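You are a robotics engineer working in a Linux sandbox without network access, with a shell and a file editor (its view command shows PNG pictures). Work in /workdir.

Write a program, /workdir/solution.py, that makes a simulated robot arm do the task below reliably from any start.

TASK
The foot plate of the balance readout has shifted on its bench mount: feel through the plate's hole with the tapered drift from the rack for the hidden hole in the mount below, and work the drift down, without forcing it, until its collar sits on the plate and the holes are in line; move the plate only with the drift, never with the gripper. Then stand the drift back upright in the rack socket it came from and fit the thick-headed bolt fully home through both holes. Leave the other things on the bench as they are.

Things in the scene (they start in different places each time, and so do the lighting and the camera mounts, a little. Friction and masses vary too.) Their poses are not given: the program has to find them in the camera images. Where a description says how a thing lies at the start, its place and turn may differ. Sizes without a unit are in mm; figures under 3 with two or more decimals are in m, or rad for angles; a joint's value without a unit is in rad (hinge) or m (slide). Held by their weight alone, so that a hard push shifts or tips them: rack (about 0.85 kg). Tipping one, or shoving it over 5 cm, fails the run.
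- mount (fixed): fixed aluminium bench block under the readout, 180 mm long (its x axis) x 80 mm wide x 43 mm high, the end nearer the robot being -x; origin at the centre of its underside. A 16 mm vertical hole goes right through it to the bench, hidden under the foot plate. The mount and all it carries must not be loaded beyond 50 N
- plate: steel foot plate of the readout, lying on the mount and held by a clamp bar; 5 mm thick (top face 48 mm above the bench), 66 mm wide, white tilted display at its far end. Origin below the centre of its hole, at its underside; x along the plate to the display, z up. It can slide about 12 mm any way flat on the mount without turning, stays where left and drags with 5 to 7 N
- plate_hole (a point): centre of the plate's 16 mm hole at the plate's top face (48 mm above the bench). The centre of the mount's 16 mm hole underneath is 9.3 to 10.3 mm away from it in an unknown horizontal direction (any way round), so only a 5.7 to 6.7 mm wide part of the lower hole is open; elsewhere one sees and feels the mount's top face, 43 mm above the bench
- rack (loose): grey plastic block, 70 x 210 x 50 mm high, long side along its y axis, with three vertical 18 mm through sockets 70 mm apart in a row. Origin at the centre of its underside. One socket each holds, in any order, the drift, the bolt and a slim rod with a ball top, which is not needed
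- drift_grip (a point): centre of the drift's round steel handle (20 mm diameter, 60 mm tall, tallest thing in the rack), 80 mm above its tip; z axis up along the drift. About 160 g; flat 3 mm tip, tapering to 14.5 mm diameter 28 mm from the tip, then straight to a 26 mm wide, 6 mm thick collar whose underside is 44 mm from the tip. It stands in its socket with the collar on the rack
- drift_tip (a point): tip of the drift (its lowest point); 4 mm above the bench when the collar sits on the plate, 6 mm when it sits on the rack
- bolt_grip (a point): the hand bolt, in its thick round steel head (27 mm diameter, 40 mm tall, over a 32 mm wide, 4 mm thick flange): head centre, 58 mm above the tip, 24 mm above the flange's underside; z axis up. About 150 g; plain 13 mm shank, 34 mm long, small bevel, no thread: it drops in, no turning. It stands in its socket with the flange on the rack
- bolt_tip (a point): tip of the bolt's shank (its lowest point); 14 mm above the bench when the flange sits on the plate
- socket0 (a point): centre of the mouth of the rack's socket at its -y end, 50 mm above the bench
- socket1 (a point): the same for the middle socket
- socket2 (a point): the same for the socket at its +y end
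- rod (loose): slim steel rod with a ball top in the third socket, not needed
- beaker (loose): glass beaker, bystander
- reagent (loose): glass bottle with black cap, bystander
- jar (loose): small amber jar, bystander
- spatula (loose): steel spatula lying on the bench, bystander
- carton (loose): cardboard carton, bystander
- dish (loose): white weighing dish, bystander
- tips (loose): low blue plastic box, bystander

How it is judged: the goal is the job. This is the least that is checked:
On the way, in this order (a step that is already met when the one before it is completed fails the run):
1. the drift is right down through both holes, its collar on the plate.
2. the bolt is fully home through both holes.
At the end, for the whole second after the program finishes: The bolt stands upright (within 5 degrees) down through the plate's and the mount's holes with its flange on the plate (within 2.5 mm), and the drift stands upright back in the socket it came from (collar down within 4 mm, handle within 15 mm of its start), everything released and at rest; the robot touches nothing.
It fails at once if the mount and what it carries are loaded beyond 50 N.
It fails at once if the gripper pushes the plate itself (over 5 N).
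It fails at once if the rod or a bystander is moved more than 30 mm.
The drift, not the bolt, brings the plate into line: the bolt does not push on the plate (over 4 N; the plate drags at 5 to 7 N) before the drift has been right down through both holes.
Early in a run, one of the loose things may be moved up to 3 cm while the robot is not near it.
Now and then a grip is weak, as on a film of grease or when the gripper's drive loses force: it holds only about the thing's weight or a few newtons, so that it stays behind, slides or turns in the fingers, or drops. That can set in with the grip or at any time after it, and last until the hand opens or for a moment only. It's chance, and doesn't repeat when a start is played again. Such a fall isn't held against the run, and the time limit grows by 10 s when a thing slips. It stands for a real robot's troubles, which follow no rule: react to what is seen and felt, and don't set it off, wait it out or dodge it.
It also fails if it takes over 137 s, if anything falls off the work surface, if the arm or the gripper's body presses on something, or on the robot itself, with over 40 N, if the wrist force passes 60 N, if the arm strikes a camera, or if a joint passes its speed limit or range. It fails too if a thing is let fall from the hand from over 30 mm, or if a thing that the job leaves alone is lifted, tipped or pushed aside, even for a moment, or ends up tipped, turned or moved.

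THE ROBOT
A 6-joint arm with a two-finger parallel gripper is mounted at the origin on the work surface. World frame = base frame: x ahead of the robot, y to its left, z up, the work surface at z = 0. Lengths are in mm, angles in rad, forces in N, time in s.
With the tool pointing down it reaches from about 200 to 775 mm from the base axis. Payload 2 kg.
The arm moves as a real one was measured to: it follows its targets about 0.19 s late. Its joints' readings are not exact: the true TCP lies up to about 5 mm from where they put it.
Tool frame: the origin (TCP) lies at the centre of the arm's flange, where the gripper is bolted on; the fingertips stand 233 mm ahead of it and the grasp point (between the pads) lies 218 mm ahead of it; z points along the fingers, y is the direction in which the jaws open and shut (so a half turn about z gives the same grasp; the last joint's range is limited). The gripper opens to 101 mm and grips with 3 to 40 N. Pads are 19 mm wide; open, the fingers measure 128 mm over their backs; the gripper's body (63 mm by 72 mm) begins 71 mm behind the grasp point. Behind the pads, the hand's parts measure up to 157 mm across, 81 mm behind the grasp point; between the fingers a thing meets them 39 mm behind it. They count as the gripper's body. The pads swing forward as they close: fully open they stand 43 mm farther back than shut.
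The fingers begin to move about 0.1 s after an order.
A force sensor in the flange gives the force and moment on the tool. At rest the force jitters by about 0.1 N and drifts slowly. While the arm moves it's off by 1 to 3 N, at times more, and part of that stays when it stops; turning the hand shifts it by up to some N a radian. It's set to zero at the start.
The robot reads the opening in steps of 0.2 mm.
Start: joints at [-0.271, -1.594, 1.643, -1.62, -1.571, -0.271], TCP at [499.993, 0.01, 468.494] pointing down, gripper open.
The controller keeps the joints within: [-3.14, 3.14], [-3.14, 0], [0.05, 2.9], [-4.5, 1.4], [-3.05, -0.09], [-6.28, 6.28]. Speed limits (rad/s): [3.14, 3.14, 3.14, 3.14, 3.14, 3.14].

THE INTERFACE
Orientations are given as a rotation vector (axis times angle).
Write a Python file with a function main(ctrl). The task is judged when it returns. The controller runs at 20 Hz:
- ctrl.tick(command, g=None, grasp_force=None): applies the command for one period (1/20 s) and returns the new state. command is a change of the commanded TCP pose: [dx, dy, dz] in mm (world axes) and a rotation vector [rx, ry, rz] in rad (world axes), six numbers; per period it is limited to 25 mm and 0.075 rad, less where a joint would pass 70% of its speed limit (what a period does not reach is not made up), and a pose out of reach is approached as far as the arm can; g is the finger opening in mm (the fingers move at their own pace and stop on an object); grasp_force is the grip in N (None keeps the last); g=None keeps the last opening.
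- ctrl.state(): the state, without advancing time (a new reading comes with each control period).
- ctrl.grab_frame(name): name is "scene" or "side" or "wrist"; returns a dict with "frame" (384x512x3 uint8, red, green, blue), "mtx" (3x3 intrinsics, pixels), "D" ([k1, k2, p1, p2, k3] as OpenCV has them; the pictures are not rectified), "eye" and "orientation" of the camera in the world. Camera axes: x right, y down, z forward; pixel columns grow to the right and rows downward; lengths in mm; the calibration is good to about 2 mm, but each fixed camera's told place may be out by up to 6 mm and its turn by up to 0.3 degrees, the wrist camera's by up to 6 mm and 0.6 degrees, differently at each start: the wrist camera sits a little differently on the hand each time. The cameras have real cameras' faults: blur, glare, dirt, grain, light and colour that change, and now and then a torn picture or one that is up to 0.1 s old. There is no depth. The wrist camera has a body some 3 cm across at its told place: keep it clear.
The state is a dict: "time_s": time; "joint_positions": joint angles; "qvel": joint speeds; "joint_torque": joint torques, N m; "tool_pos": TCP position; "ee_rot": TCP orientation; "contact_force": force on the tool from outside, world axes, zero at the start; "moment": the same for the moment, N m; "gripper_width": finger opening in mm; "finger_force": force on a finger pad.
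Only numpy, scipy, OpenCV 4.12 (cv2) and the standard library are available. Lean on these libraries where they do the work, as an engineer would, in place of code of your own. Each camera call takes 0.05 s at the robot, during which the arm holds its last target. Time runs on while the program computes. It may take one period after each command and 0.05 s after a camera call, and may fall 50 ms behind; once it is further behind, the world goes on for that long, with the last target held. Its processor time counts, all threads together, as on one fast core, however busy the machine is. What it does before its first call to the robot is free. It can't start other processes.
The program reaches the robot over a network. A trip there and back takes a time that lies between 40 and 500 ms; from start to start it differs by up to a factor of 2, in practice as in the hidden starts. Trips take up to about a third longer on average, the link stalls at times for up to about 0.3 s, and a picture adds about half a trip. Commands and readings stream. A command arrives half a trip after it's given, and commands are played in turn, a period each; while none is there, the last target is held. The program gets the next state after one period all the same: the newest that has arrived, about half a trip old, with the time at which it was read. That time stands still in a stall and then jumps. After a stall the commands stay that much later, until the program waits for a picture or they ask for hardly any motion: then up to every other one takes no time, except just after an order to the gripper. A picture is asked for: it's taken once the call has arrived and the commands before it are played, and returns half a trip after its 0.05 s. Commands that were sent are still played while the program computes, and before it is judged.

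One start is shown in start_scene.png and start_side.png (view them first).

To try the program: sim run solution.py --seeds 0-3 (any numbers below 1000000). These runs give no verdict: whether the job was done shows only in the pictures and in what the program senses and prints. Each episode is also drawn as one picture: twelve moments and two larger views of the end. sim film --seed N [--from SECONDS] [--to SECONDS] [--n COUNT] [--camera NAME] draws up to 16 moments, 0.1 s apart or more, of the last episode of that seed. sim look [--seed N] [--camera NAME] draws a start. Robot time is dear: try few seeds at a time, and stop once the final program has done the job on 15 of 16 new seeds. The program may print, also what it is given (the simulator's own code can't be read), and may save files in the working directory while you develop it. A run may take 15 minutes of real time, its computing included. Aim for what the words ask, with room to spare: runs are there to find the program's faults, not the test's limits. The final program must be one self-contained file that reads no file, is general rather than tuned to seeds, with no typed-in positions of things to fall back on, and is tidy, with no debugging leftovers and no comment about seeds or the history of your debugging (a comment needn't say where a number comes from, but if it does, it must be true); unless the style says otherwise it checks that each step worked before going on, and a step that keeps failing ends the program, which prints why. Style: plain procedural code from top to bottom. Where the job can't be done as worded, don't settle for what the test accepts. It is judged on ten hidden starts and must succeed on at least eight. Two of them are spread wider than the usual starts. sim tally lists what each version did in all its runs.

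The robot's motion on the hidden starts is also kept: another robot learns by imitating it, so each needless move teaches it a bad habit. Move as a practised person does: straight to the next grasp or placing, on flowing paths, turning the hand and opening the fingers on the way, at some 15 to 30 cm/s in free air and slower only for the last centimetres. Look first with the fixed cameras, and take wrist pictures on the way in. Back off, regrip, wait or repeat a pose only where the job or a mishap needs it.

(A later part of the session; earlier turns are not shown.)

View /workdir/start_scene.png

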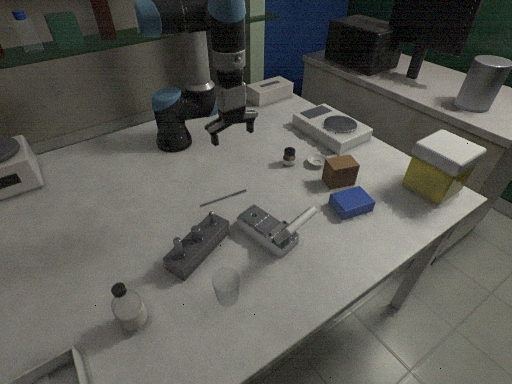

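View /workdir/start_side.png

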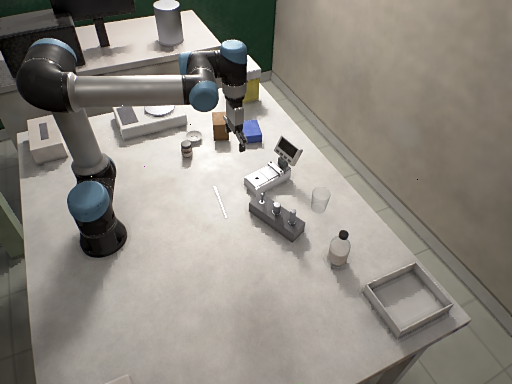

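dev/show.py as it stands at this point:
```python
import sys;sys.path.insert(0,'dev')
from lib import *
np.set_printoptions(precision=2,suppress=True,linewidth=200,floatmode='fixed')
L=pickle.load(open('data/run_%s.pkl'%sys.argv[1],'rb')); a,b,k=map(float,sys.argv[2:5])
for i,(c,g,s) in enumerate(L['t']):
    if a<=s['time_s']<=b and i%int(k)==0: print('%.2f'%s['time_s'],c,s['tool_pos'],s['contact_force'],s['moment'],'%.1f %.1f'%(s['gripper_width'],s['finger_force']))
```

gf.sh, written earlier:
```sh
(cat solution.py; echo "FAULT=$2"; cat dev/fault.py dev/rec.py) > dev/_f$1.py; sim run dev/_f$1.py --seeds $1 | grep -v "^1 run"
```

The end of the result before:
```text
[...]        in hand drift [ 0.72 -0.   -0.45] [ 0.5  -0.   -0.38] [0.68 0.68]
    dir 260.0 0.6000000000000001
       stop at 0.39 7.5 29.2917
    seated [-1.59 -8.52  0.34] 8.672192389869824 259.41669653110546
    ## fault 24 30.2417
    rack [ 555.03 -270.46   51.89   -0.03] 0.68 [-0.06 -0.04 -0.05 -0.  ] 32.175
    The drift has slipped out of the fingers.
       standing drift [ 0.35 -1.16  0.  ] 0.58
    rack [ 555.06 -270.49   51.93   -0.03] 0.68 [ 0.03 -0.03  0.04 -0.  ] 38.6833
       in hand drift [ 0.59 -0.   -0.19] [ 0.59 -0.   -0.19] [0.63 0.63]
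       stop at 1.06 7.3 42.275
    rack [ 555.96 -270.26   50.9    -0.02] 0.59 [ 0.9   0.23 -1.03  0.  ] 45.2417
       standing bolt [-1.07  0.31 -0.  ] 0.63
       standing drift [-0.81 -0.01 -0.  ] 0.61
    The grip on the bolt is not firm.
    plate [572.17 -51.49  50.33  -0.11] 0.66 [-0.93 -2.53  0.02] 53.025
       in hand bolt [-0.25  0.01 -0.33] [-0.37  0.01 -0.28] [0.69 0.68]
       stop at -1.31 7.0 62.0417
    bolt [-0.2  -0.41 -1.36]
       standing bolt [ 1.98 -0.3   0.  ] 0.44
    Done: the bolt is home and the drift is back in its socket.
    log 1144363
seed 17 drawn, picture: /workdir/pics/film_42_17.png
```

```bash
cd /workdir; python3 dev/show.py 1155824 13 28.5 6; echo; python3 dev/show.py 1144363 28.5 37 4;echo; python3 dev/show.py 1144363 46 51 3; python3 dev/show.py 1144363 54 62.5 6
```

```text
13.26 [585.93 122.61 346.38] [585.92 122.61 348.19] [ 0.10 -0.16 -0.79] [-0.02  0.01  0.02] 19.8 4.1
13.55 [585.93 122.61 345.37] [585.92 122.61 347.23] [ 0.50 -0.39 -0.33] [-0.02 -0.00  0.01] 19.8 4.1
13.86 [585.93 122.61 344.35] [585.92 122.61 346.18] [ 0.03 -0.47 -0.64] [-0.01  0.00  0.01] 19.8 4.1
14.15 [585.93 122.61 343.34] [585.92 122.61 345.20] [ 0.31 -0.62 -0.64] [-0.04  0.00  0.02] 19.8 4.1
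14.45 [585.93 122.61 342.32] [585.91 122.61 344.17] [-0.18 -0.19 -1.22] [ 0.01 -0.00 -0.01] 19.8 4.1
14.76 [585.93 122.61 341.31] [585.92 122.61 343.13] [-0.59 -0.32 -0.98] [-0.02  0.04 -0.01] 19.8 4.1
15.07 [585.93 122.61 340.29] [585.92 122.60 342.09] [-0.29 -0.23 -0.74] [-0.03  0.00  0.00] 19.8 4.1
15.36 [585.93 122.61 339.25] [585.91 122.61 341.09] [-0.02 -0.25 -1.08] [-0.01  0.02  0.02] 19.8 4.1
15.65 [585.93 122.61 337.98] [585.90 122.60 340.11] [-0.36 -0.23 -0.59] [-0.08  0.09  0.01] 19.8 4.1
15.96 [585.93 122.61 336.69] [585.90 122.61 339.04] [-0.86 -0.68 -0.37] [-0.04  0.18  0.01] 19.8 4.2
16.25 [585.80 122.61 335.40] [585.90 122.63 337.96] [-1.08 -0.33  1.64] [-0.00  0.32  0.01] 19.8 4.3
16.56 [585.67 122.62 334.11] [585.91 122.63 336.91] [-1.46 -0.33  4.11] [ 0.01  0.47 -0.00] 19.8 4.4
16.87 [585.67 122.62 332.90] [585.79 122.61 335.67] [-0.96 -0.85  5.11] [-0.05  0.29  0.00] 19.8 4.4
17.15 [585.67 122.62 331.61] [585.72 122.61 334.55] [-0.87 -0.17  5.07] [-0.03  0.12 -0.02] 19.8 4.3
17.48 [585.67 122.62 330.32] [585.72 122.64 333.26] [-0.64  0.15  6.17] [0.08 0.05 0.03] 19.8 4.3
17.77 [585.70 122.70 329.04] [585.72 122.66 332.01] [-0.09  0.37  5.69] [ 0.20 -0.03  0.01] 19.8 4.2
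18.07 [585.76 122.92 327.74] [585.72 122.68 330.77] [-0.36  0.54  6.11] [ 0.28 -0.02 -0.02] 19.8 4.2
18.36 [585.78 123.02 326.46] [585.75 122.78 329.53] [-0.22  0.18  5.84] [ 0.32 -0.06  0.00] 19.8 4.2
18.67 [585.80 123.20 325.19] [585.81 122.99 328.19] [-0.24  0.63  6.37] [0.29 0.01 0.01] 19.8 4.2
18.93 [585.81 123.37 323.89] [585.82 123.11 327.06] [-0.70  0.64  6.04] [0.36 0.02 0.01] 19.8 4.2
19.27 [585.82 123.55 322.70] [585.84 123.29 325.62] [-0.90  0.91  5.70] [ 0.35  0.03 -0.02] 19.8 4.2
19.57 [585.81 123.76 321.41] [585.85 123.51 324.21] [-0.31  0.99  6.21] [0.36 0.04 0.00] 19.8 4.2
19.82 [585.81 123.95 320.12] [585.85 123.65 323.14] [-0.09  0.87  6.20] [0.40 0.02 0.01] 19.8 4.2
20.18 [585.83 124.21 318.83] [585.84 123.90 321.48] [0.41 1.27 4.76] [ 0.41 -0.05  0.02] 19.8 4.1
20.47 [585.87 124.48 317.54] [585.84 124.11 320.23] [0.28 0.99 5.03] [ 0.39 -0.08  0.01] 19.8 4.1
20.77 [585.94 124.69 316.24] [585.88 124.35 319.04] [0.33 0.64 4.67] [ 0.36 -0.08  0.02] 19.8 4.0
21.06 [585.99 124.87 314.95] [585.93 124.59 317.80] [-0.14  0.24  4.76] [ 0.34 -0.12  0.00] 19.8 3.9
21.38 [586.06 125.05 313.66] [585.97 124.80 316.22] [-0.41 -0.02  2.95] [ 0.28 -0.09  0.02] 19.8 3.8
21.67 [586.11 125.16 312.37] [586.04 124.99 314.97] [-0.04  0.04  2.68] [ 0.17 -0.11 -0.01] 19.8 3.7
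21.97 [586.15 125.21 311.07] [586.10 125.10 313.67] [-0.59  0.03  2.52] [ 0.11 -0.09 -0.03] 19.8 3.6
22.26 [586.15 125.21 309.78] [586.15 125.18 312.42] [-0.90 -0.02  2.75] [ 0.03 -0.07 -0.04] 19.8 3.5
22.56 [586.15 125.21 308.49] [586.18 125.22 311.11] [-0.59 -0.82  1.31] [ 0.02 -0.14 -0.00] 19.8 3.5
22.87 [586.15 125.21 307.20] [586.18 125.22 309.79] [-0.12 -0.06  1.25] [ 0.08 -0.13  0.01] 19.8 3.5
23.18 [586.15 125.21 305.90] [586.19 125.22 308.46] [-0.05 -0.04  2.24] [ 0.09 -0.16 -0.01] 19.8 3.5
23.48 [586.33 125.30 305.47] [586.18 125.22 307.15] [ 0.91 -0.18  2.24] [ 0.06 -0.18  0.03] 19.8 3.5
23.77 [586.43 125.33 305.38] [586.29 125.27 306.46] [ 0.62 -0.31  8.34] [ 0.09 -0.06  0.04] 19.8 3.9
24.01 [586.43 125.33 306.02] [586.43 125.31 306.32] [ 0.83 -0.35  7.81] [ 0.05 -0.09  0.02] 19.8 3.8
24.89 [586.43 125.33 306.16] [586.53 125.34 306.40] [ 1.75 -0.11  2.96] [ 0.03 -0.54  0.02] 19.8 3.4
25.18 [586.43 125.33 306.43] [586.54 125.33 306.40] [ 1.85 -0.57  3.07] [ 0.05 -0.54  0.01] 19.8 3.4
25.50 [586.43 125.33 306.43] [586.42 125.33 306.44] [-0.40 -0.75  0.60] [-0.03  0.05  0.00] 25.5 0.0
25.80 [586.43 125.33 330.59] [586.42 125.33 306.44] [-0.04 -0.60  0.62] [-0.04  0.02  0.01] 42.0 0.0
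26.07 [582.76 125.33 363.39] [586.40 125.33 308.37] [ 0.11 -0.79 -0.63] [-0.02 -0.01  0.02] 42.0 0.0
26.38 [566.71 125.33 366.38] [586.62 125.33 340.95] [ 0.33  0.82 -0.34] [ 0.02  0.00 -0.01] 42.0 0.0
26.71 [566.43 125.33 366.43] [577.77 125.31 363.29] [0.24 0.14 0.10] [ 0.03  0.00 -0.01] 42.0 0.0
27.51 [569.19 125.33 365.33] [566.42 125.33 366.45] [-0.02 -0.52  0.58] [-0.04 -0.00  0.01] 42.0 0.0
27.82 [585.80 125.33 349.44] [566.51 125.33 366.41] [ 0.01 -0.31  0.57] [-0.03  0.02  0.02] 42.0 0.0
28.11 [586.43 125.33 310.27] [575.85 125.36 362.31] [-0.13 -0.34 -1.25] [-0.02  0.00  0.00] 42.0 0.0
28.37 [586.43 125.33 306.43] [585.36 125.32 340.24] [ 0.05 -0.34  0.26] [-0.03 -0.02 -0.01] 42.0 0.0

28.52 [573.38 -49.02 304.23] [573.39 -49.02 305.42] [0.10 0.11 1.69] [-0.04 -0.06  0.01] 18.5 35.3
28.68 [573.38 -49.02 303.87] [573.40 -49.02 305.19] [0.25 0.64 1.45] [-0.05 -0.06 -0.01] 18.5 35.3
28.95 [573.38 -49.02 303.47] [573.39 -49.02 304.62] [0.41 0.40 1.51] [-0.08 -0.05 -0.00] 18.5 35.3
29.12 [573.38 -49.02 303.07] [573.39 -49.02 304.29] [0.42 0.57 1.58] [-0.07 -0.03  0.02] 18.5 35.3
29.29 [573.22 -48.99 302.77] [573.39 -49.00 304.19] [-0.89  1.13  5.90] [0.10 0.52 0.02] 18.5 35.6
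29.55 [573.11 -48.96 303.79] [573.37 -48.99 304.07] [-3.09  1.36 11.97] [ 0.28  1.31 -0.00] 18.5 36.3
29.70 [573.11 -48.96 308.08] [573.35 -48.98 304.03] [-4.00  1.39 14.49] [0.33 1.63 0.02] 18.5 36.6
29.95 [573.11 -48.96 336.90] [573.23 -48.95 303.95] [-4.50  1.16 16.64] [0.38 1.71 0.03] 18.5 36.9
30.14 [573.11 -48.96 383.96] [573.14 -48.96 304.23] [ 0.90 -0.16  2.70] [-0.15 -0.11  0.01] 18.5 35.4
30.31 [570.23 -59.52 419.67] [573.12 -48.98 307.22] [ 3.08  0.01 -4.76] [-0.21 -0.73  0.02] 18.5 35.3
30.55 [ 558.21 -103.64  428.00] [573.39 -49.07 337.42] [ 0.71  0.62 -2.84] [-0.04 -0.00 -0.00] 18.5 35.3
30.73 [ 542.53 -161.20  428.00] [573.63 -49.42 377.11] [ 0.35  1.13 -1.07] [ 0.05 -0.03  0.01] 18.5 35.3
30.91 [ 533.04 -196.04  424.49] [571.23 -57.63 409.70] [0.45 1.17 0.10] [ 0.22 -0.04 -0.00] 24.0 0.0
31.14 [ 531.84 -200.44  420.02] [ 559.35 -101.60  426.05] [ 0.75  1.53 -0.22] [0.03 0.01 0.03] 23.5 0.0
31.35 [ 531.84 -200.44  419.95] [ 544.51 -156.70  427.58] [-0.42  1.10  0.04] [-0.15  0.01 -0.01] 8.0 0.0
32.17 [ 531.84 -200.44  419.95] [ 531.83 -200.43  419.96] [-0.16 -0.21  0.37] [-0.00 -0.00  0.01] 8.0 0.0
32.45 [ 533.12 -191.34  416.61] [ 531.83 -200.44  419.95] [-0.00 -0.19  0.58] [-0.02  0.01  0.00] 8.0 0.0
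32.67 [ 538.79 -150.92  401.76] [ 531.82 -200.44  419.95] [-0.12 -0.09  0.46] [-0.01 -0.00  0.00] 8.0 0.0
32.90 [546.66 -94.92 381.18] [ 532.07 -198.83  419.36] [-0.43 -0.67  0.64] [-0.08  0.01  0.02] 24.6 0.0
33.08 [552.05 -56.52 367.08] [ 533.69 -187.82  415.30] [ 0.26 -0.75  1.24] [-0.19  0.03 -0.00] 42.0 0.0
33.28 [553.11 -48.96 364.30] [ 539.39 -150.61  401.60] [0.58 0.22 1.02] [-0.10  0.03  0.00] 42.0 0.0
33.50 [553.11 -48.96 364.30] [547.36 -95.24 381.25] [-0.02  0.81  0.10] [ 0.06 -0.01 -0.01] 42.0 0.0
34.34 [553.25 -48.96 364.25] [553.10 -48.97 364.32] [ 0.62 -0.25  0.76] [-0.01  0.02  0.03] 42.0 0.0
34.57 [561.86 -48.96 360.80] [553.10 -48.96 364.30] [ 0.70 -0.04  0.61] [-0.03  0.04  0.03] 42.0 0.0
34.77 [572.47 -48.96 347.31] [553.10 -48.96 364.30] [ 0.56 -0.10  0.92] [-0.04  0.03  0.02] 42.0 0.0
34.98 [573.11 -48.96 318.68] [555.41 -48.95 363.45] [-0.76  0.05  0.25] [-0.01  0.04 -0.02] 42.0 0.0
35.18 [573.11 -48.96 304.42] [565.71 -48.98 357.51] [-0.01 -0.08  1.75] [-0.01 -0.03  0.00] 42.0 0.0
35.38 [573.11 -48.96 304.30] [571.90 -49.01 340.55] [-0.01  1.28  1.06] [-0.05 -0.01  0.01] 42.0 0.0
35.53 [573.11 -48.96 304.30] [573.01 -49.02 320.81] [0.39 0.51 0.01] [-0.03  0.01 -0.01] 42.0 0.0
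35.77 [573.11 -48.96 304.30] [573.11 -48.99 306.03] [0.22 0.36 0.59] [-0.04  0.02  0.01] 42.0 0.0
35.97 [573.11 -48.96 304.30] [573.10 -48.96 304.54] [-0.04  0.48  0.54] [-0.06 -0.00 -0.00] 25.3 0.0
36.16 [573.11 -48.96 304.47] [573.12 -49.17 304.74] [-1.29 -1.69  5.03] [-0.78  0.33  0.00] 18.5 35.7
36.33 [573.11 -48.96 318.83] [573.13 -49.17 304.73] [-1.25 -1.57  5.22] [-0.78  0.40 -0.00] 18.5 35.7
36.56 [573.11 -48.96 359.89] [573.11 -49.16 304.72] [-1.31 -1.71  5.13] [-0.79  0.35 -0.01] 18.5 35.7
36.77 [572.65 -50.63 404.98] [573.08 -49.19 306.74] [ 1.53 -2.13 -2.63] [-1.10 -0.33 -0.01] 18.5 35.1
36.93 [565.27 -77.73 426.73] [573.22 -49.19 321.87] [-0.13 -1.23 -2.80] [-0.32 -0.10 -0.02] 18.5 35.2

46.04 [ 554.22 -340.24  316.23] [ 534.86 -340.45  365.38] [0.40 0.10 1.75] [-0.07  0.07  0.02] 49.0 0.0
46.22 [ 554.22 -340.24  297.32] [ 542.99 -340.42  361.87] [-0.10  0.19  1.52] [-0.03  0.02  0.01] 49.0 0.0
46.36 [ 554.22 -340.24  293.90] [ 549.72 -340.32  355.52] [1.67 1.01 1.12] [-0.02  0.02  0.04] 49.0 0.0
46.52 [ 554.22 -340.24  293.90] [ 553.35 -340.33  337.82] [0.13 0.45 0.18] [-0.03  0.01  0.01] 49.0 0.0
46.66 [ 554.22 -340.24  293.90] [ 554.14 -340.38  319.68] [ 0.49 -0.41  1.14] [-0.07  0.04  0.03] 49.0 0.0
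46.82 [ 554.22 -340.24  293.90] [ 554.24 -340.32  301.70] [-0.03  0.23  0.40] [-0.05  0.03  0.02] 49.0 0.0
46.92 [ 554.22 -340.24  293.90] [ 554.25 -340.29  296.77] [ 0.23  0.26 -0.02] [-0.04 -0.01 -0.00] 49.0 0.0
47.12 [ 554.22 -340.24  293.90] [ 554.21 -340.24  294.21] [ 0.85 -0.00  1.14] [-0.06  0.03  0.02] 29.2 0.0
47.12 [ 554.22 -340.24  293.90] [ 554.21 -340.24  294.21] [ 0.85 -0.00  1.14] [-0.06  0.03  0.02] 29.2 0.0
47.39 [ 554.22 -340.24  293.90] [ 554.22 -340.24  294.10] [ 0.84 -0.25  2.00] [-0.15 -0.02  0.03] 26.6 8.4
47.55 [ 554.22 -340.24  293.90] [ 554.23 -340.25  294.02] [0.79 0.03 1.81] [-0.14 -0.01  0.03] 26.6 7.3
47.73 [ 554.22 -340.24  293.90] [ 554.22 -340.26  293.99] [ 1.00 -0.06  1.93] [-0.12  0.01  0.02] 26.6 7.3
47.88 [ 554.22 -340.24  293.90] [ 554.23 -340.25  293.99] [ 1.13 -0.23  1.82] [-0.12 -0.01  0.03] 26.6 7.3
48.02 [ 554.22 -340.24  293.90] [ 554.22 -340.26  294.00] [ 0.94 -0.24  1.81] [-0.14 -0.01  0.02] 26.6 7.3
48.17 [ 554.22 -340.24  293.90] [ 554.22 -340.26  294.00] [ 0.79 -0.09  1.75] [-0.15  0.01  0.04] 26.6 7.3
48.26 [ 554.22 -340.24  293.90] [ 554.22 -340.26  294.00] [ 1.02 -0.37  1.84] [-0.12 -0.01  0.02] 26.6 7.3
48.42 [ 554.22 -340.24  293.90] [ 554.22 -340.25  294.00] [ 1.02 -0.12  1.63] [-0.13  0.00  0.02] 26.6 7.3
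48.61 [ 554.22 -340.24  293.90] [ 554.23 -340.25  293.99] [ 0.83 -0.15  1.92] [-0.15 -0.00  0.02] 26.6 7.3
48.73 [ 554.22 -340.24  293.90] [ 554.23 -340.24  294.00] [ 1.05 -0.23  1.70] [-0.11 -0.00  0.02] 26.6 7.3
48.88 [ 554.22 -340.24  293.90] [ 554.21 -340.24  293.93] [0.54 0.03 1.10] [-0.03  0.03  0.04] 32.7 0.0
49.02 [ 554.22 -340.24  293.90] [ 554.21 -340.24  293.90] [ 0.59 -0.02  1.25] [-0.05  0.04  0.02] 48.8 0.0
49.23 [ 554.22 -340.24  293.90] [ 554.21 -340.23  293.91] [ 0.69 -0.15  0.98] [-0.04  0.02  0.02] 49.0 0.0
49.38 [ 554.22 -340.24  293.90] [ 554.21 -340.23  293.90] [ 0.82 -0.12  1.11] [-0.04  0.04  0.03] 49.0 0.0
49.48 [ 554.22 -340.24  293.90] [ 554.21 -340.23  293.91] [ 0.57 -0.04  0.73] [-0.04  0.02  0.03] 42.9 0.0
49.63 [ 554.22 -340.24  293.90] [ 554.23 -340.26  294.13] [0.23 0.50 3.84] [-0.01  0.17  0.01] 25.7 36.9
49.82 [ 554.22 -340.24  295.34] [ 554.24 -340.26  294.20] [0.76 0.72 3.56] [-0.06  0.01  0.00] 25.7 36.6
49.98 [ 554.22 -340.24  310.50] [ 554.25 -340.26  294.21] [0.67 0.66 3.54] [-0.06  0.01  0.01] 25.7 36.6
50.12 [ 554.22 -340.24  341.96] [ 554.25 -340.25  294.22] [0.87 0.64 3.39] [-0.08  0.01  0.02] 25.7 36.6
50.27 [ 554.21 -340.09  377.20] [ 554.22 -340.24  294.30] [ 0.36  0.60 -0.48] [-0.09  0.01  0.02] 25.7 36.4
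50.43 [ 553.83 -335.81  400.84] [ 554.19 -340.23  299.71] [ 0.54  1.12 -1.97] [-0.08  0.04  0.01] 25.7 36.2
50.55 [ 552.56 -321.71  406.99] [ 554.30 -340.33  313.60] [ 0.15 -0.32 -2.53] [-0.01  0.03  0.04] 25.7 36.2
50.73 [ 550.24 -295.83  407.00] [ 554.59 -340.57  350.24] [ 0.46  1.00 -1.86] [-0.01  0.02 -0.01] 25.7 36.2
50.85 [ 546.97 -259.37  407.00] [ 554.53 -339.82  374.82] [ 0.77  0.45 -0.95] [-0.08  0.03  0.02] 25.7 36.2
54.04 [573.11 -48.96 328.80] [564.54 -49.04 344.82] [ 0.64  0.34 -0.31] [-0.05 -0.08  0.00] 25.7 36.2
54.34 [573.11 -48.96 328.80] [572.64 -48.96 330.62] [ 0.96  0.16 -1.15] [-0.03  0.03  0.04] 25.7 36.2
54.64 [573.11 -48.96 327.70] [573.06 -48.96 328.74] [ 0.64  0.43 -1.33] [-0.02  0.03  0.02] 25.7 36.2
54.89 [573.11 -48.96 326.60] [573.08 -48.95 328.55] [ 0.84  0.06 -1.16] [-0.02  0.05  0.03] 25.7 36.2
55.23 [573.11 -48.96 325.62] [573.08 -48.95 327.50] [ 0.57  0.32 -1.23] [-0.02  0.04  0.02] 25.7 36.2
55.54 [573.11 -48.96 324.52] [573.08 -48.95 326.40] [ 0.43 -0.13 -0.96] [-0.02  0.02  0.03] 25.7 36.2
55.77 [573.11 -48.96 323.51] [573.08 -48.95 325.68] [ 0.18  0.07 -1.12] [-0.02  0.01  0.01] 25.7 36.2
56.11 [573.11 -48.96 322.57] [573.08 -48.95 324.44] [ 0.18 -0.11 -0.42] [-0.05  0.03 -0.01] 25.7 36.2
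56.37 [573.11 -48.96 321.47] [573.08 -48.97 323.54] [ 0.61 -0.32 -0.27] [-0.16  0.05  0.00] 25.7 36.2
56.72 [573.11 -48.96 321.05] [573.07 -49.02 322.36] [ 0.49 -0.64 -0.94] [-0.33  0.07  0.00] 25.7 36.2
57.03 [573.06 -49.24 319.95] [573.07 -49.02 321.83] [ 0.03 -0.94 -0.67] [-0.36  0.07  0.00] 25.7 36.2
57.34 [573.05 -49.32 318.92] [573.07 -49.06 321.03] [ 0.33 -0.72 -0.45] [-0.35  0.06  0.01] 25.7 36.2
57.63 [573.05 -49.41 316.23] [573.04 -49.24 320.09] [ 0.51 -0.70 -0.25] [-0.25  0.03  0.02] 25.7 36.2
57.92 [573.05 -49.41 311.77] [573.02 -49.31 319.04] [ 0.60 -0.03 -0.46] [-0.13  0.03  0.00] 25.7 36.2
58.24 [573.05 -49.41 308.01] [573.02 -49.39 316.25] [ 0.69  0.49 -0.78] [-0.07  0.04  0.02] 25.7 36.2
58.52 [573.05 -49.41 303.75] [573.01 -49.39 312.27] [ 0.45 -0.73 -0.96] [-0.02  0.02  0.02] 25.7 36.2
58.81 [573.05 -49.41 300.15] [573.02 -49.39 308.41] [ 0.32  0.71 -0.90] [-0.06  0.03  0.00] 25.7 36.2
59.13 [573.05 -49.41 296.37] [573.01 -49.40 304.15] [-0.01  0.49 -1.06] [-0.05  0.01 -0.02] 25.7 36.2
59.43 [573.05 -49.41 294.87] [573.01 -49.40 300.39] [ 0.96  1.36 -0.62] [-0.10  0.03  0.02] 25.7 36.2
59.74 [573.05 -49.41 294.87] [573.01 -49.40 296.42] [ 0.96  0.26 -0.62] [-0.09  0.06  0.05] 25.7 36.2
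60.03 [573.05 -49.41 294.37] [573.01 -49.40 294.81] [-0.06 -0.20 -0.66] [-0.05  0.01  0.00] 25.7 36.2
60.33 [573.05 -49.41 293.77] [573.01 -49.39 294.68] [ 0.05 -0.14 -0.60] [-0.03  0.00  0.00] 25.7 36.2
60.64 [573.05 -49.41 293.17] [573.01 -49.41 294.17] [-0.03 -0.28 -1.07] [-0.05  0.01  0.00] 25.7 36.2
60.92 [573.05 -49.41 292.57] [573.01 -49.40 293.57] [-0.05 -0.02 -1.13] [-0.04 -0.01 -0.00] 25.7 36.2
61.24 [573.05 -49.41 291.97] [573.01 -49.40 292.92] [-0.34  0.17 -0.91] [-0.09  0.01  0.00] 25.7 36.2
61.54 [573.05 -49.41 291.37] [573.01 -49.39 292.33] [-0.16  0.12 -0.92] [-0.06 -0.01 -0.03] 25.7 36.2
61.84 [573.05 -49.41 290.77] [573.03 -49.40 291.94] [-0.62  0.53  1.93] [0.01 0.18 0.00] 25.7 36.5
62.13 [572.90 -49.37 291.03] [573.07 -49.40 291.79] [-1.95  1.05  8.52] [0.16 0.60 0.00] 25.7 37.2
62.44 [572.90 -49.37 291.94] [573.06 -49.40 291.65] [-4.03  1.33 13.87] [0.28 1.24 0.01] 25.7 37.8
```

```bash
cd /workdir; sh dev/gf.sh 18 "{'grip':[(1,110,9999,19.9),(3,100,9999,26.9)]}" > o1 & sh dev/gf.sh 19 "{'grip':[(1,50,56,24)]}" >o2 & sh dev/gf.sh 20 "{'grip':[(1,66,72,24)]}" > o3 & wait; cat o1 o2 o3
```

```text
seed 18: ran (74.02 s, 1.2 s of it while the program computed)
  peaks (forces smoothed over 0.04 s; joint_speed as a share of its limit): {'wrist_N': 13.95, 'joint_speed': 0.21}
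  printed:
    survey [ 446.55 -224.9    50.2    -0.39] {'drift': 0, 'bolt': 2, 'rod': 1} 1.16 [426.33  56.03  48.03  -0.3 ] 0.62 0.76
    rack [ 444.93 -231.68   52.31   -0.41] 0.56 [-1.62 -6.79  2.12 -0.01] 5.3333
       standing drift [-0.65 -0.05  0.  ] 0.53
    plate [426.68  54.31  50.31  -0.3 ] 0.69 [ 0.36 -1.72 -0.01] 11.125
       in hand drift [ 0.53 -0.   -0.22] [ 0.53 -0.   -0.22] [0.62 0.62]
    dir 135.0 0.65
    ## fault 19.9 12.8417
       stop at -15.31 10.5 34.0083
       in hand drift [0.41 0.   0.29] [-10.95   0.01  -0.1 ] [0.33 0.52]
    The drift has slid -11 mm and turned 0 degrees in the fingers.
    seated [-10.32   4.8   -4.88] 11.3805497544659 155.0674720564439
       standing drift [ 2.07 -2.04  0.  ] 0.55
    rack [ 445.21 -231.43   52.03   -0.41] 0.56 [ 0.28  0.25 -0.28 -0.  ] 43.6667
       in hand drift [-1.03  0.   -0.27] [-2.98  0.04 -0.12] [0.51 0.57]
    The drift has slid -3 mm and turned 0 degrees in the fingers.
       stop at -0.91 6.7 48.3583
    rack [ 443.69 -230.6    51.52   -0.41] 0.58 [-1.52  0.83 -0.51  0.  ] 51.4917
       standing bolt [-0.56  0.65 -0.  ] 0.53
       standing drift [0.2  0.29 0.  ] 0.51
    plate [418.34  57.43  49.54  -0.29] 0.68 [-0.09  0.37  0.03] 56.5667
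       in hand bolt [-0.16  0.01 -0.3 ] [-0.1   0.01 -0.32] [0.61 0.61]
    ## fault 26.9 58.2667
       stop at -6.55 3.0 68.6917
       in hand bolt [-0.05  0.   -0.04] [-5.21 -0.01 -0.1 ] [0.25 0.38]
    bolt [-0.37  1.09 -6.99]
       standing bolt [0.39 0.6  0.  ] 0.49
    Done: the bolt is home and the drift is back in its socket.
    log 1143119
seed 18 drawn, picture: /workdir/pics/film_43_18.png
seed 19: ran (15.73 s, 1.04 s of it while the program computed)
  peaks (forces smoothed over 0.04 s; joint_speed as a share of its limit): {'wrist_N': 4.08, 'joint_speed': 0.16}
  printed:
    survey [ 603.5  -312.93   49.7    -0.  ] {'drift': 2, 'bolt': 0, 'rod': 1} 1.19 [625.17 153.41  48.04  -0.31] 0.72 0.82
    rack [ 604.01 -316.57   52.03   -0.01] 0.61 [ 0.51 -3.65  2.33 -0.01] 4.775
       standing drift [-0.88  0.39 -0.  ] 0.58
    ## fault 24 8.3583
    The drift has slipped out of the fingers.
    rack [ 604.14 -316.58   52.13   -0.02] 0.56 [ 0.13 -0.    0.1  -0.  ] 12.9917
       standing drift [ 2.08 -1.84 -0.  ] 0.26
    rack [ 604.13 -316.6    52.13   -0.02] 0.56 [-0.02 -0.02 -0.   -0.  ] 14.1083
       standing drift [ 2.37 -1.88 -0.  ] 0.26
    Stopped: the drift has fallen.
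    log 1159404
seed 19 drawn, picture: /workdir/pics/film_45_19.png
seed 20: ran (15.87 s, 1.15 s of it while the program computed)
  peaks (forces smoothed over 0.04 s; joint_speed as a share of its limit): {'wrist_N': 4.96, 'joint_speed': 0.2}
  printed:
    survey [ 482.47 -193.42   49.99   -0.16] {'drift': 2, 'bolt': 1, 'rod': 0} 1.36 [515.24 113.41  48.05   0.01] 0.66 0.81
    rack [ 480.   -193.14   51.24   -0.17] 0.62 [-2.46  0.28  1.26 -0.01] 4.25
       standing drift [-0.48  0.48 -0.  ] 0.65
    ## fault 24 9.3083
    plate [514.46 112.96  49.35   0.01] 0.69 [-0.78 -0.45  0.11] 9.4083
       in hand drift [ 0.55 -0.   -0.33] [ 0.55 -0.   -0.33] [0.68 0.68]
    dir 340.0 0.6000000000000001
    The drift has slipped out of the fingers.
    rack [ 480.07 -193.44   51.17   -0.17] 0.55 [ 0.07 -0.3  -0.08 -0.  ] 13.0583
       standing drift [ 1.77  0.44 -0.  ] 0.25
    rack [ 480.09 -193.4    51.15   -0.17] 0.55 [ 0.01  0.04 -0.02 -0.  ] 14.175
       standing drift [ 1.77  0.29 -0.  ] 0.26
    Stopped: the drift has fallen.
    log 1143594
seed 20 drawn, picture: /workdir/pics/film_44_20.png
```

View /workdir/pics/film_45_19.png

View /workdir/pics/film_44_20.png

```bash
cd /workdir; python3 dev/show.py 1143119 14 36 8; python3 dev/show.py 1143119 64 71 6
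```

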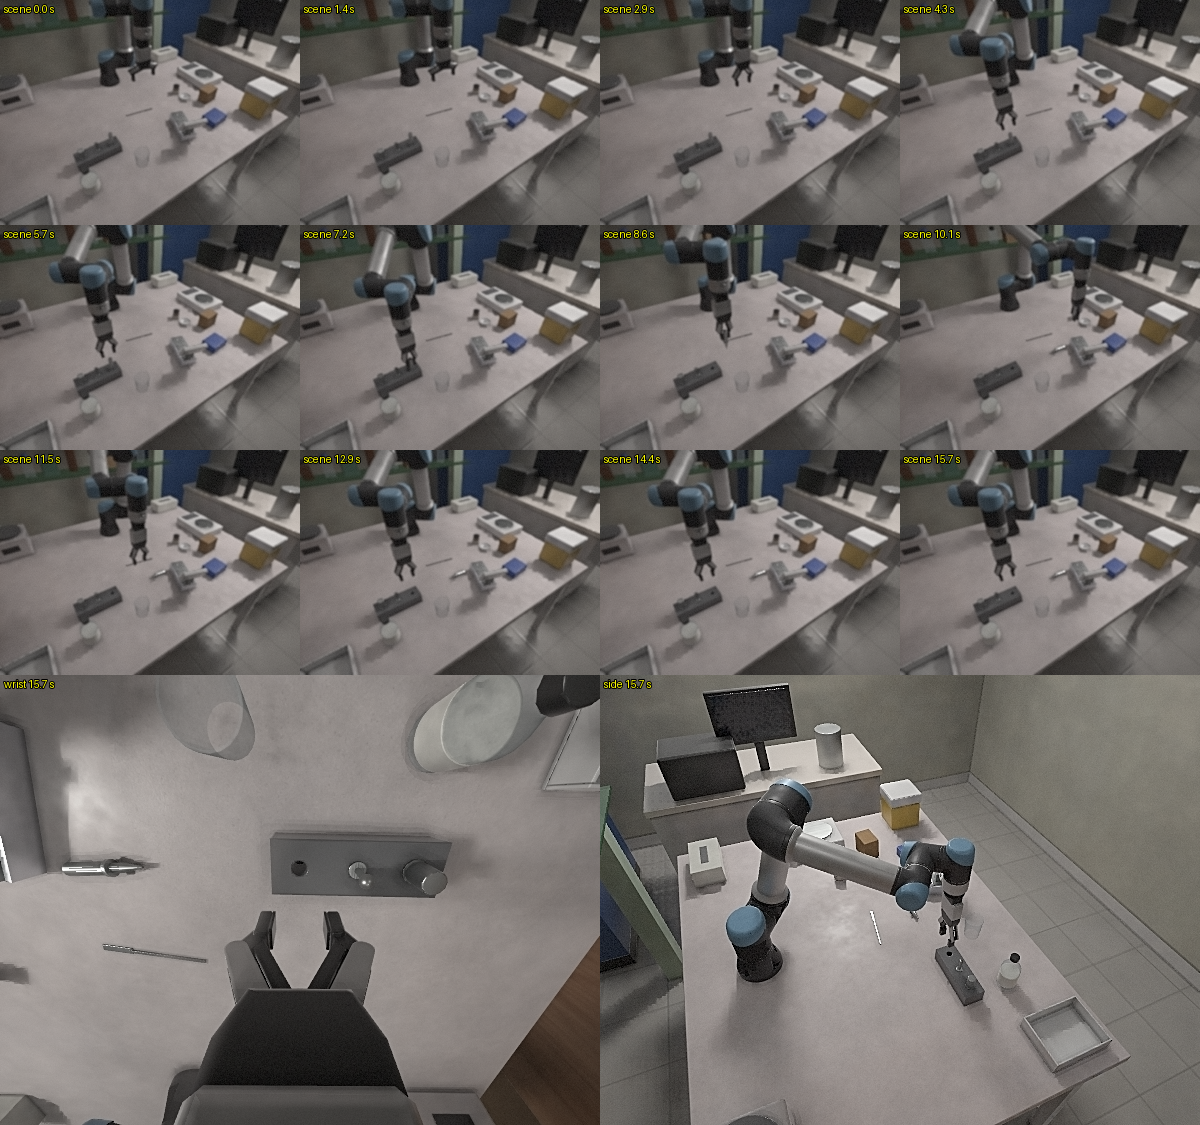

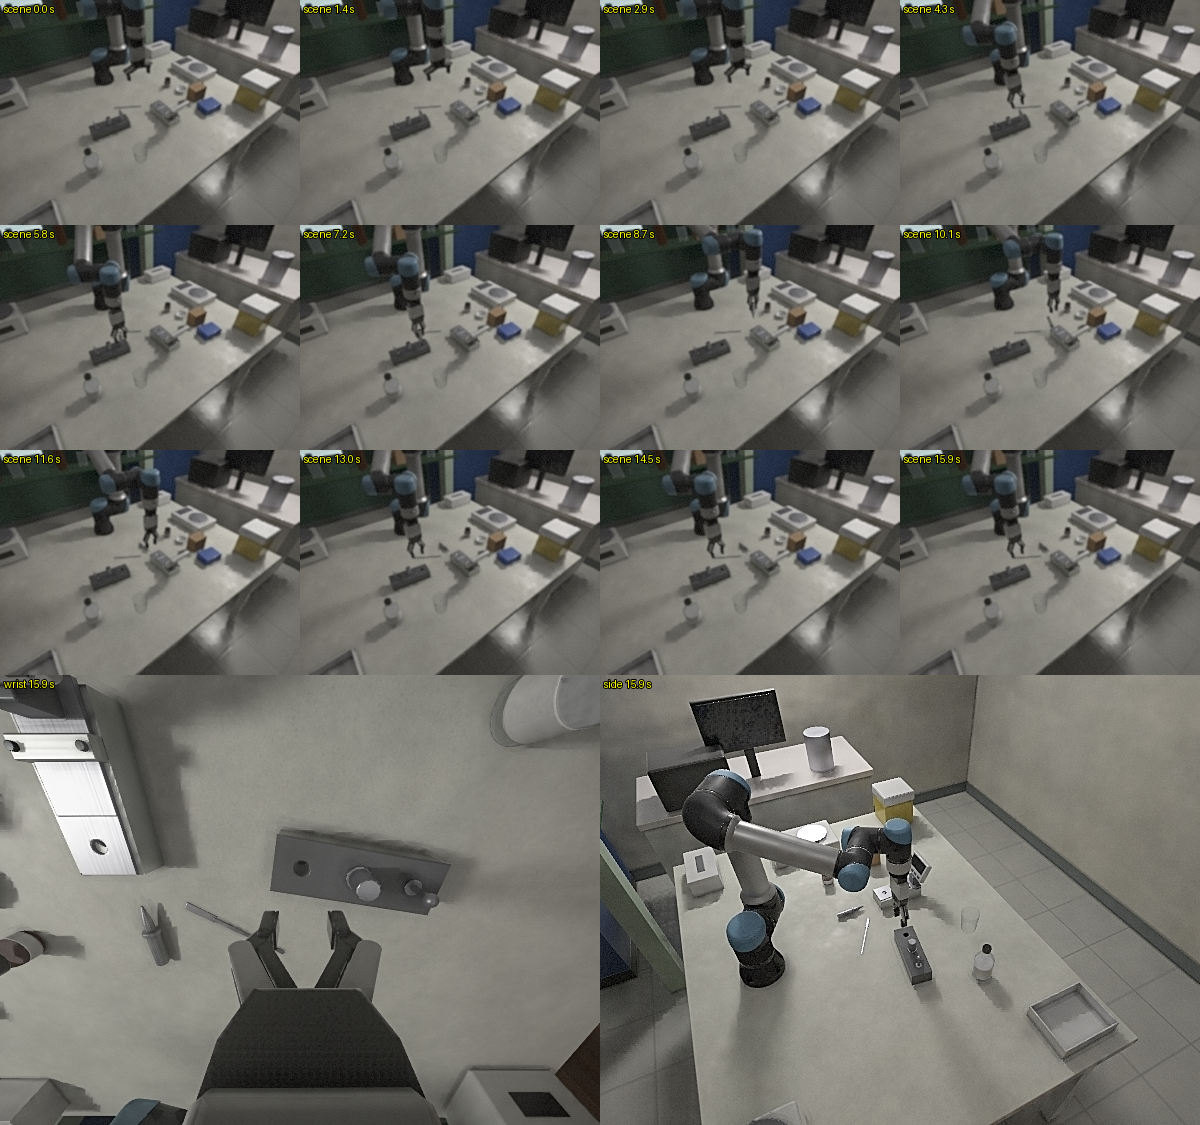

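```text
14.03 [423.50  57.49 344.85] [423.48  57.49 346.96] [-0.27 -0.67 -1.52] [ 0.00 -0.01  0.02] 20.0 0.9
14.50 [423.50  57.49 343.58] [423.47  57.50 345.35] [ 0.08 -0.72 -1.42] [-0.01 -0.01  0.02] 20.0 0.9
14.89 [423.50  57.49 342.23] [423.48  57.49 344.09] [-0.17 -0.71 -1.75] [-0.00 -0.01  0.02] 20.0 0.9
15.27 [423.50  57.49 340.88] [423.48  57.50 342.93] [-0.27 -0.51 -1.57] [0.00 0.00 0.04] 20.0 0.9
15.68 [423.50  57.49 339.55] [423.48  57.50 341.53] [-0.32 -0.45 -1.08] [0.02 0.03 0.04] 20.0 0.9
16.07 [423.50  57.49 337.85] [423.47  57.50 340.27] [-0.23 -0.10 -0.52] [ 0.04  0.06 -0.01] 20.0 0.9
16.50 [423.50  57.49 336.23] [423.47  57.50 338.69] [-0.37 -0.25 -0.82] [0.03 0.05 0.00] 20.0 0.9
16.88 [423.50  57.49 334.51] [423.47  57.50 337.09] [ 0.37 -0.79 -0.89] [0.02 0.05 0.00] 20.0 0.9
17.30 [423.50  57.49 332.85] [423.50  57.48 335.55] [-0.07 -0.37  0.94] [-0.03  0.02  0.01] 20.0 0.9
17.71 [423.50  57.49 331.12] [423.54  57.48 333.99] [ 0.65 -0.40  2.58] [-0.05 -0.10  0.01] 20.0 0.9
18.09 [423.50  57.49 329.49] [423.54  57.47 332.36] [ 0.70 -0.74  2.59] [-0.06 -0.10  0.02] 20.0 0.9
18.45 [423.50  57.49 327.82] [423.54  57.47 330.88] [ 0.60 -1.20  2.53] [-0.06 -0.10  0.00] 20.0 0.9
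18.90 [423.50  57.49 326.34] [423.54  57.47 328.98] [ 0.67 -0.80  2.05] [-0.07 -0.12  0.00] 20.0 0.9
19.23 [423.50  57.49 324.68] [423.54  57.47 327.63] [ 0.70 -0.27  2.12] [-0.06 -0.12  0.01] 20.0 0.9
19.69 [423.50  57.49 323.07] [423.55  57.47 325.70] [ 0.52 -1.10  2.08] [-0.10 -0.13  0.01] 20.0 0.9
20.07 [423.50  57.49 321.35] [423.55  57.46 324.15] [ 0.80 -1.06  2.16] [-0.10 -0.14  0.01] 20.0 0.9
20.48 [423.50  57.49 319.63] [423.55  57.47 322.39] [ 1.09 -0.74  2.25] [-0.09 -0.15 -0.00] 20.0 0.9
20.89 [423.50  57.49 317.96] [423.55  57.46 320.73] [ 0.77 -0.66  1.91] [-0.12 -0.18 -0.02] 20.0 0.9
21.31 [423.74  57.32 316.48] [423.56  57.46 318.96] [ 1.05 -0.63  2.16] [-0.13 -0.19 -0.01] 20.0 0.9
21.70 [423.85  57.25 314.76] [423.74  57.33 317.42] [ 0.89 -0.53  2.51] [-0.09 -0.18  0.00] 20.0 1.2
22.10 [423.88  57.23 313.09] [423.82  57.28 315.77] [ 0.63 -0.69  3.29] [-0.03  0.03  0.00] 20.0 2.1
22.48 [423.88  57.23 311.36] [423.90  57.23 314.11] [-0.07 -0.82  3.39] [ 0.06  0.16 -0.00] 20.0 2.9
22.89 [423.88  57.23 309.64] [423.91  57.24 312.49] [-0.20 -0.26  3.28] [0.10 0.19 0.01] 20.0 3.1
23.27 [423.87  57.24 307.99] [423.90  57.25 310.87] [-0.06 -0.14  2.82] [0.16 0.21 0.00] 20.0 3.2
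23.69 [423.77  57.34 306.26] [423.90  57.27 309.15] [-0.87  0.36  3.69] [0.26 0.25 0.00] 20.0 3.4
24.06 [423.64  57.49 305.62] [423.85  57.33 307.57] [-0.59  0.03  3.95] [ 0.36  0.31 -0.01] 20.0 3.7
24.45 [423.47  57.69 304.98] [423.74  57.44 306.02] [-0.69  0.95  4.38] [ 0.36  0.35 -0.01] 20.0 3.9
24.89 [423.42  57.73 304.24] [423.56  57.63 305.53] [ 0.21 -0.06  4.10] [ 0.19  0.16 -0.01] 20.0 3.3
25.24 [423.42  57.73 303.50] [423.47  57.73 304.93] [-0.03  0.04  4.58] [ 0.14  0.22 -0.01] 20.0 3.3
25.70 [423.41  57.74 302.76] [423.45  57.75 304.11] [0.07 0.30 5.07] [ 0.15  0.23 -0.01] 20.0 3.3
26.08 [423.40  57.75 302.03] [423.46  57.75 303.38] [0.03 0.38 4.73] [ 0.16  0.18 -0.00] 20.0 3.4
26.49 [423.38  57.76 301.29] [423.45  57.76 302.64] [-0.36  0.27  4.80] [0.21 0.19 0.01] 20.0 3.4
26.88 [423.32  57.83 300.55] [423.43  57.78 301.96] [-0.73  0.44  4.85] [ 0.26  0.21 -0.00] 20.0 3.5
27.29 [423.23  57.94 299.81] [423.39  57.83 301.17] [-1.14  0.72  5.09] [0.32 0.28 0.00] 20.0 3.8
27.69 [423.08  58.08 299.07] [423.32  57.93 300.55] [-1.42  0.47  6.92] [0.37 0.50 0.01] 20.0 4.2
28.10 [422.57  58.42 298.33] [423.15  58.08 299.65] [-2.50  0.92  5.50] [ 0.51  0.81 -0.00] 20.0 3.9
28.50 [422.10  58.72 297.60] [422.81  58.33 298.91] [-2.00  0.99  6.56] [ 0.46  0.77 -0.01] 20.0 3.8
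28.86 [421.94  58.80 296.86] [422.33  58.61 298.28] [-1.90 -0.05  5.24] [0.17 0.58 0.01] 20.0 3.2
29.23 [421.57  58.86 296.12] [422.04  58.76 297.57] [-1.77 -0.73  5.19] [0.08 0.63 0.01] 20.0 3.0
29.70 [421.11  58.90 295.38] [421.73  58.84 296.61] [-1.92 -0.43  4.17] [ 0.04  0.74 -0.00] 20.0 2.5
30.07 [420.80  58.89 294.64] [421.36  58.87 295.92] [-1.35 -0.76  3.65] [-0.04  0.63  0.01] 20.0 2.2
30.44 [420.59  58.86 293.90] [420.97  58.88 295.24] [-1.06 -1.06  3.19] [-0.11  0.50  0.01] 20.0 1.9
30.85 [420.26  58.81 293.16] [420.69  58.87 294.40] [-1.33 -0.68  3.26] [-0.05  0.56 -0.00] 20.0 1.9
31.28 [419.97  58.78 292.43] [420.41  58.84 293.63] [-1.59 -1.20  3.22] [0.02 0.56 0.03] 20.0 1.9
31.70 [419.74  58.80 291.69] [420.07  58.80 292.88] [-1.25 -1.11  3.32] [0.05 0.45 0.02] 20.0 1.8
32.03 [419.53  58.83 290.95] [419.86  58.80 292.26] [-1.89 -0.74  3.26] [0.09 0.45 0.02] 20.0 1.8
32.49 [419.26  58.87 290.21] [419.61  58.82 291.47] [-2.03 -0.23  3.30] [0.03 0.49 0.02] 20.0 1.8
32.90 [419.07  58.88 289.47] [419.36  58.86 290.73] [-1.77  0.24  3.92] [0.01 0.45 0.00] 20.0 2.1
33.27 [418.67  58.92 288.73] [419.18  58.87 290.18] [-3.02  0.60  6.85] [ 0.09  0.83 -0.01] 20.0 3.5
33.67 [417.30  59.04 288.31] [418.87  58.92 289.39] [-5.15  0.28  9.39] [0.12 1.70 0.02] 20.0 5.2
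34.11 [416.36  59.11 288.38] [417.94  59.00 288.61] [-4.28 -0.40  7.81] [0.01 1.28 0.01] 20.0 4.2
35.22 [416.36  59.11 288.42] [416.40  59.04 288.48] [ 0.90 -1.97  0.73] [-0.31 -0.32  0.05] 20.0 0.9
35.61 [416.36  59.11 288.47] [416.40  59.04 288.47] [ 0.58 -2.03  0.67] [-0.33 -0.32  0.03] 20.0 0.9
35.97 [416.36  59.11 290.24] [416.35  59.11 288.46] [-0.23 -0.80  1.46] [0.04 0.05 0.03] 31.3 0.0
64.17 [418.23  57.93 292.59] [418.17  57.96 293.61] [-0.31  0.06 -1.52] [0.14 0.00 0.02] 27.0 1.2
64.31 [418.23  57.93 292.15] [418.17  57.97 293.36] [-0.37 -0.20 -1.14] [0.14 0.01 0.02] 27.0 1.2
64.76 [418.15  58.03 291.67] [418.18  57.98 292.69] [-1.30  0.14  0.84] [0.33 0.26 0.03] 27.0 1.1
65.08 [417.90  58.53 291.09] [418.21  58.02 292.24] [-1.04  1.36  2.20] [0.53 0.13 0.01] 27.0 1.0
65.34 [417.88  58.61 290.52] [418.17  58.08 291.85] [-0.56  1.08  2.65] [0.40 0.02 0.03] 27.0 0.9
65.68 [417.95  58.38 289.94] [417.95  58.47 291.20] [-0.52 -1.23  1.98] [-0.23 -0.04  0.02] 27.0 0.9
65.98 [417.96  58.28 289.37] [417.92  58.55 290.66] [-0.30 -0.95  2.05] [-0.28 -0.02  0.02] 27.0 0.9
66.28 [417.96  58.27 288.79] [417.95  58.40 290.08] [-0.54  0.06  1.76] [0.01 0.02 0.03] 27.0 0.9
66.36 [417.96  58.27 288.50] [417.96  58.36 289.92] [-0.45  0.46  1.61] [0.14 0.02 0.00] 27.0 0.9
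66.86 [417.97  58.47 288.02] [417.97  58.32 289.12] [-0.03  0.75  1.38] [0.24 0.01 0.00] 27.0 0.9
67.16 [417.96  58.52 287.45] [417.98  58.33 288.66] [0.18 0.46 1.88] [0.23 0.03 0.02] 27.0 0.9
67.48 [417.96  58.52 286.87] [417.98  58.46 288.17] [0.14 0.27 1.45] [-0.02  0.00 -0.01] 27.0 0.9
67.78 [417.96  58.52 286.30] [417.98  58.50 287.55] [ 0.38 -0.70  1.68] [-0.12 -0.02  0.01] 27.0 0.9
68.07 [417.96  58.52 285.75] [417.99  58.50 287.07] [ 0.35 -0.80  1.99] [-0.13 -0.01  0.01] 27.0 0.9
68.38 [417.96  58.52 285.54] [417.98  58.50 286.47] [ 0.60 -1.29  1.63] [-0.12 -0.01  0.00] 27.0 0.9
68.69 [417.96  58.52 285.54] [417.99  58.50 285.93] [ 0.80 -1.12  1.70] [-0.12 -0.01  0.01] 27.0 0.9
68.97 [417.96  58.52 285.41] [417.98  58.50 285.69] [ 0.54 -1.29  1.60] [-0.11  0.00  0.01] 27.0 0.9
69.99 [417.96  58.52 285.51] [417.98  58.50 285.55] [ 0.42 -1.19  1.69] [-0.11  0.01 -0.01] 27.0 0.9
70.28 [417.96  58.52 285.56] [417.99  58.49 285.55] [ 0.25 -1.35  1.64] [-0.12  0.01  0.02] 27.0 0.9
70.57 [417.96  58.52 285.56] [417.97  58.51 285.58] [ 0.38 -1.01 -0.29] [-0.01  0.02  0.02] 28.1 0.0
70.86 [417.96  58.52 302.72] [417.94  58.52 285.55] [ 0.36 -1.01 -0.22] [-0.00 -0.02  0.02] 49.0 0.0
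```

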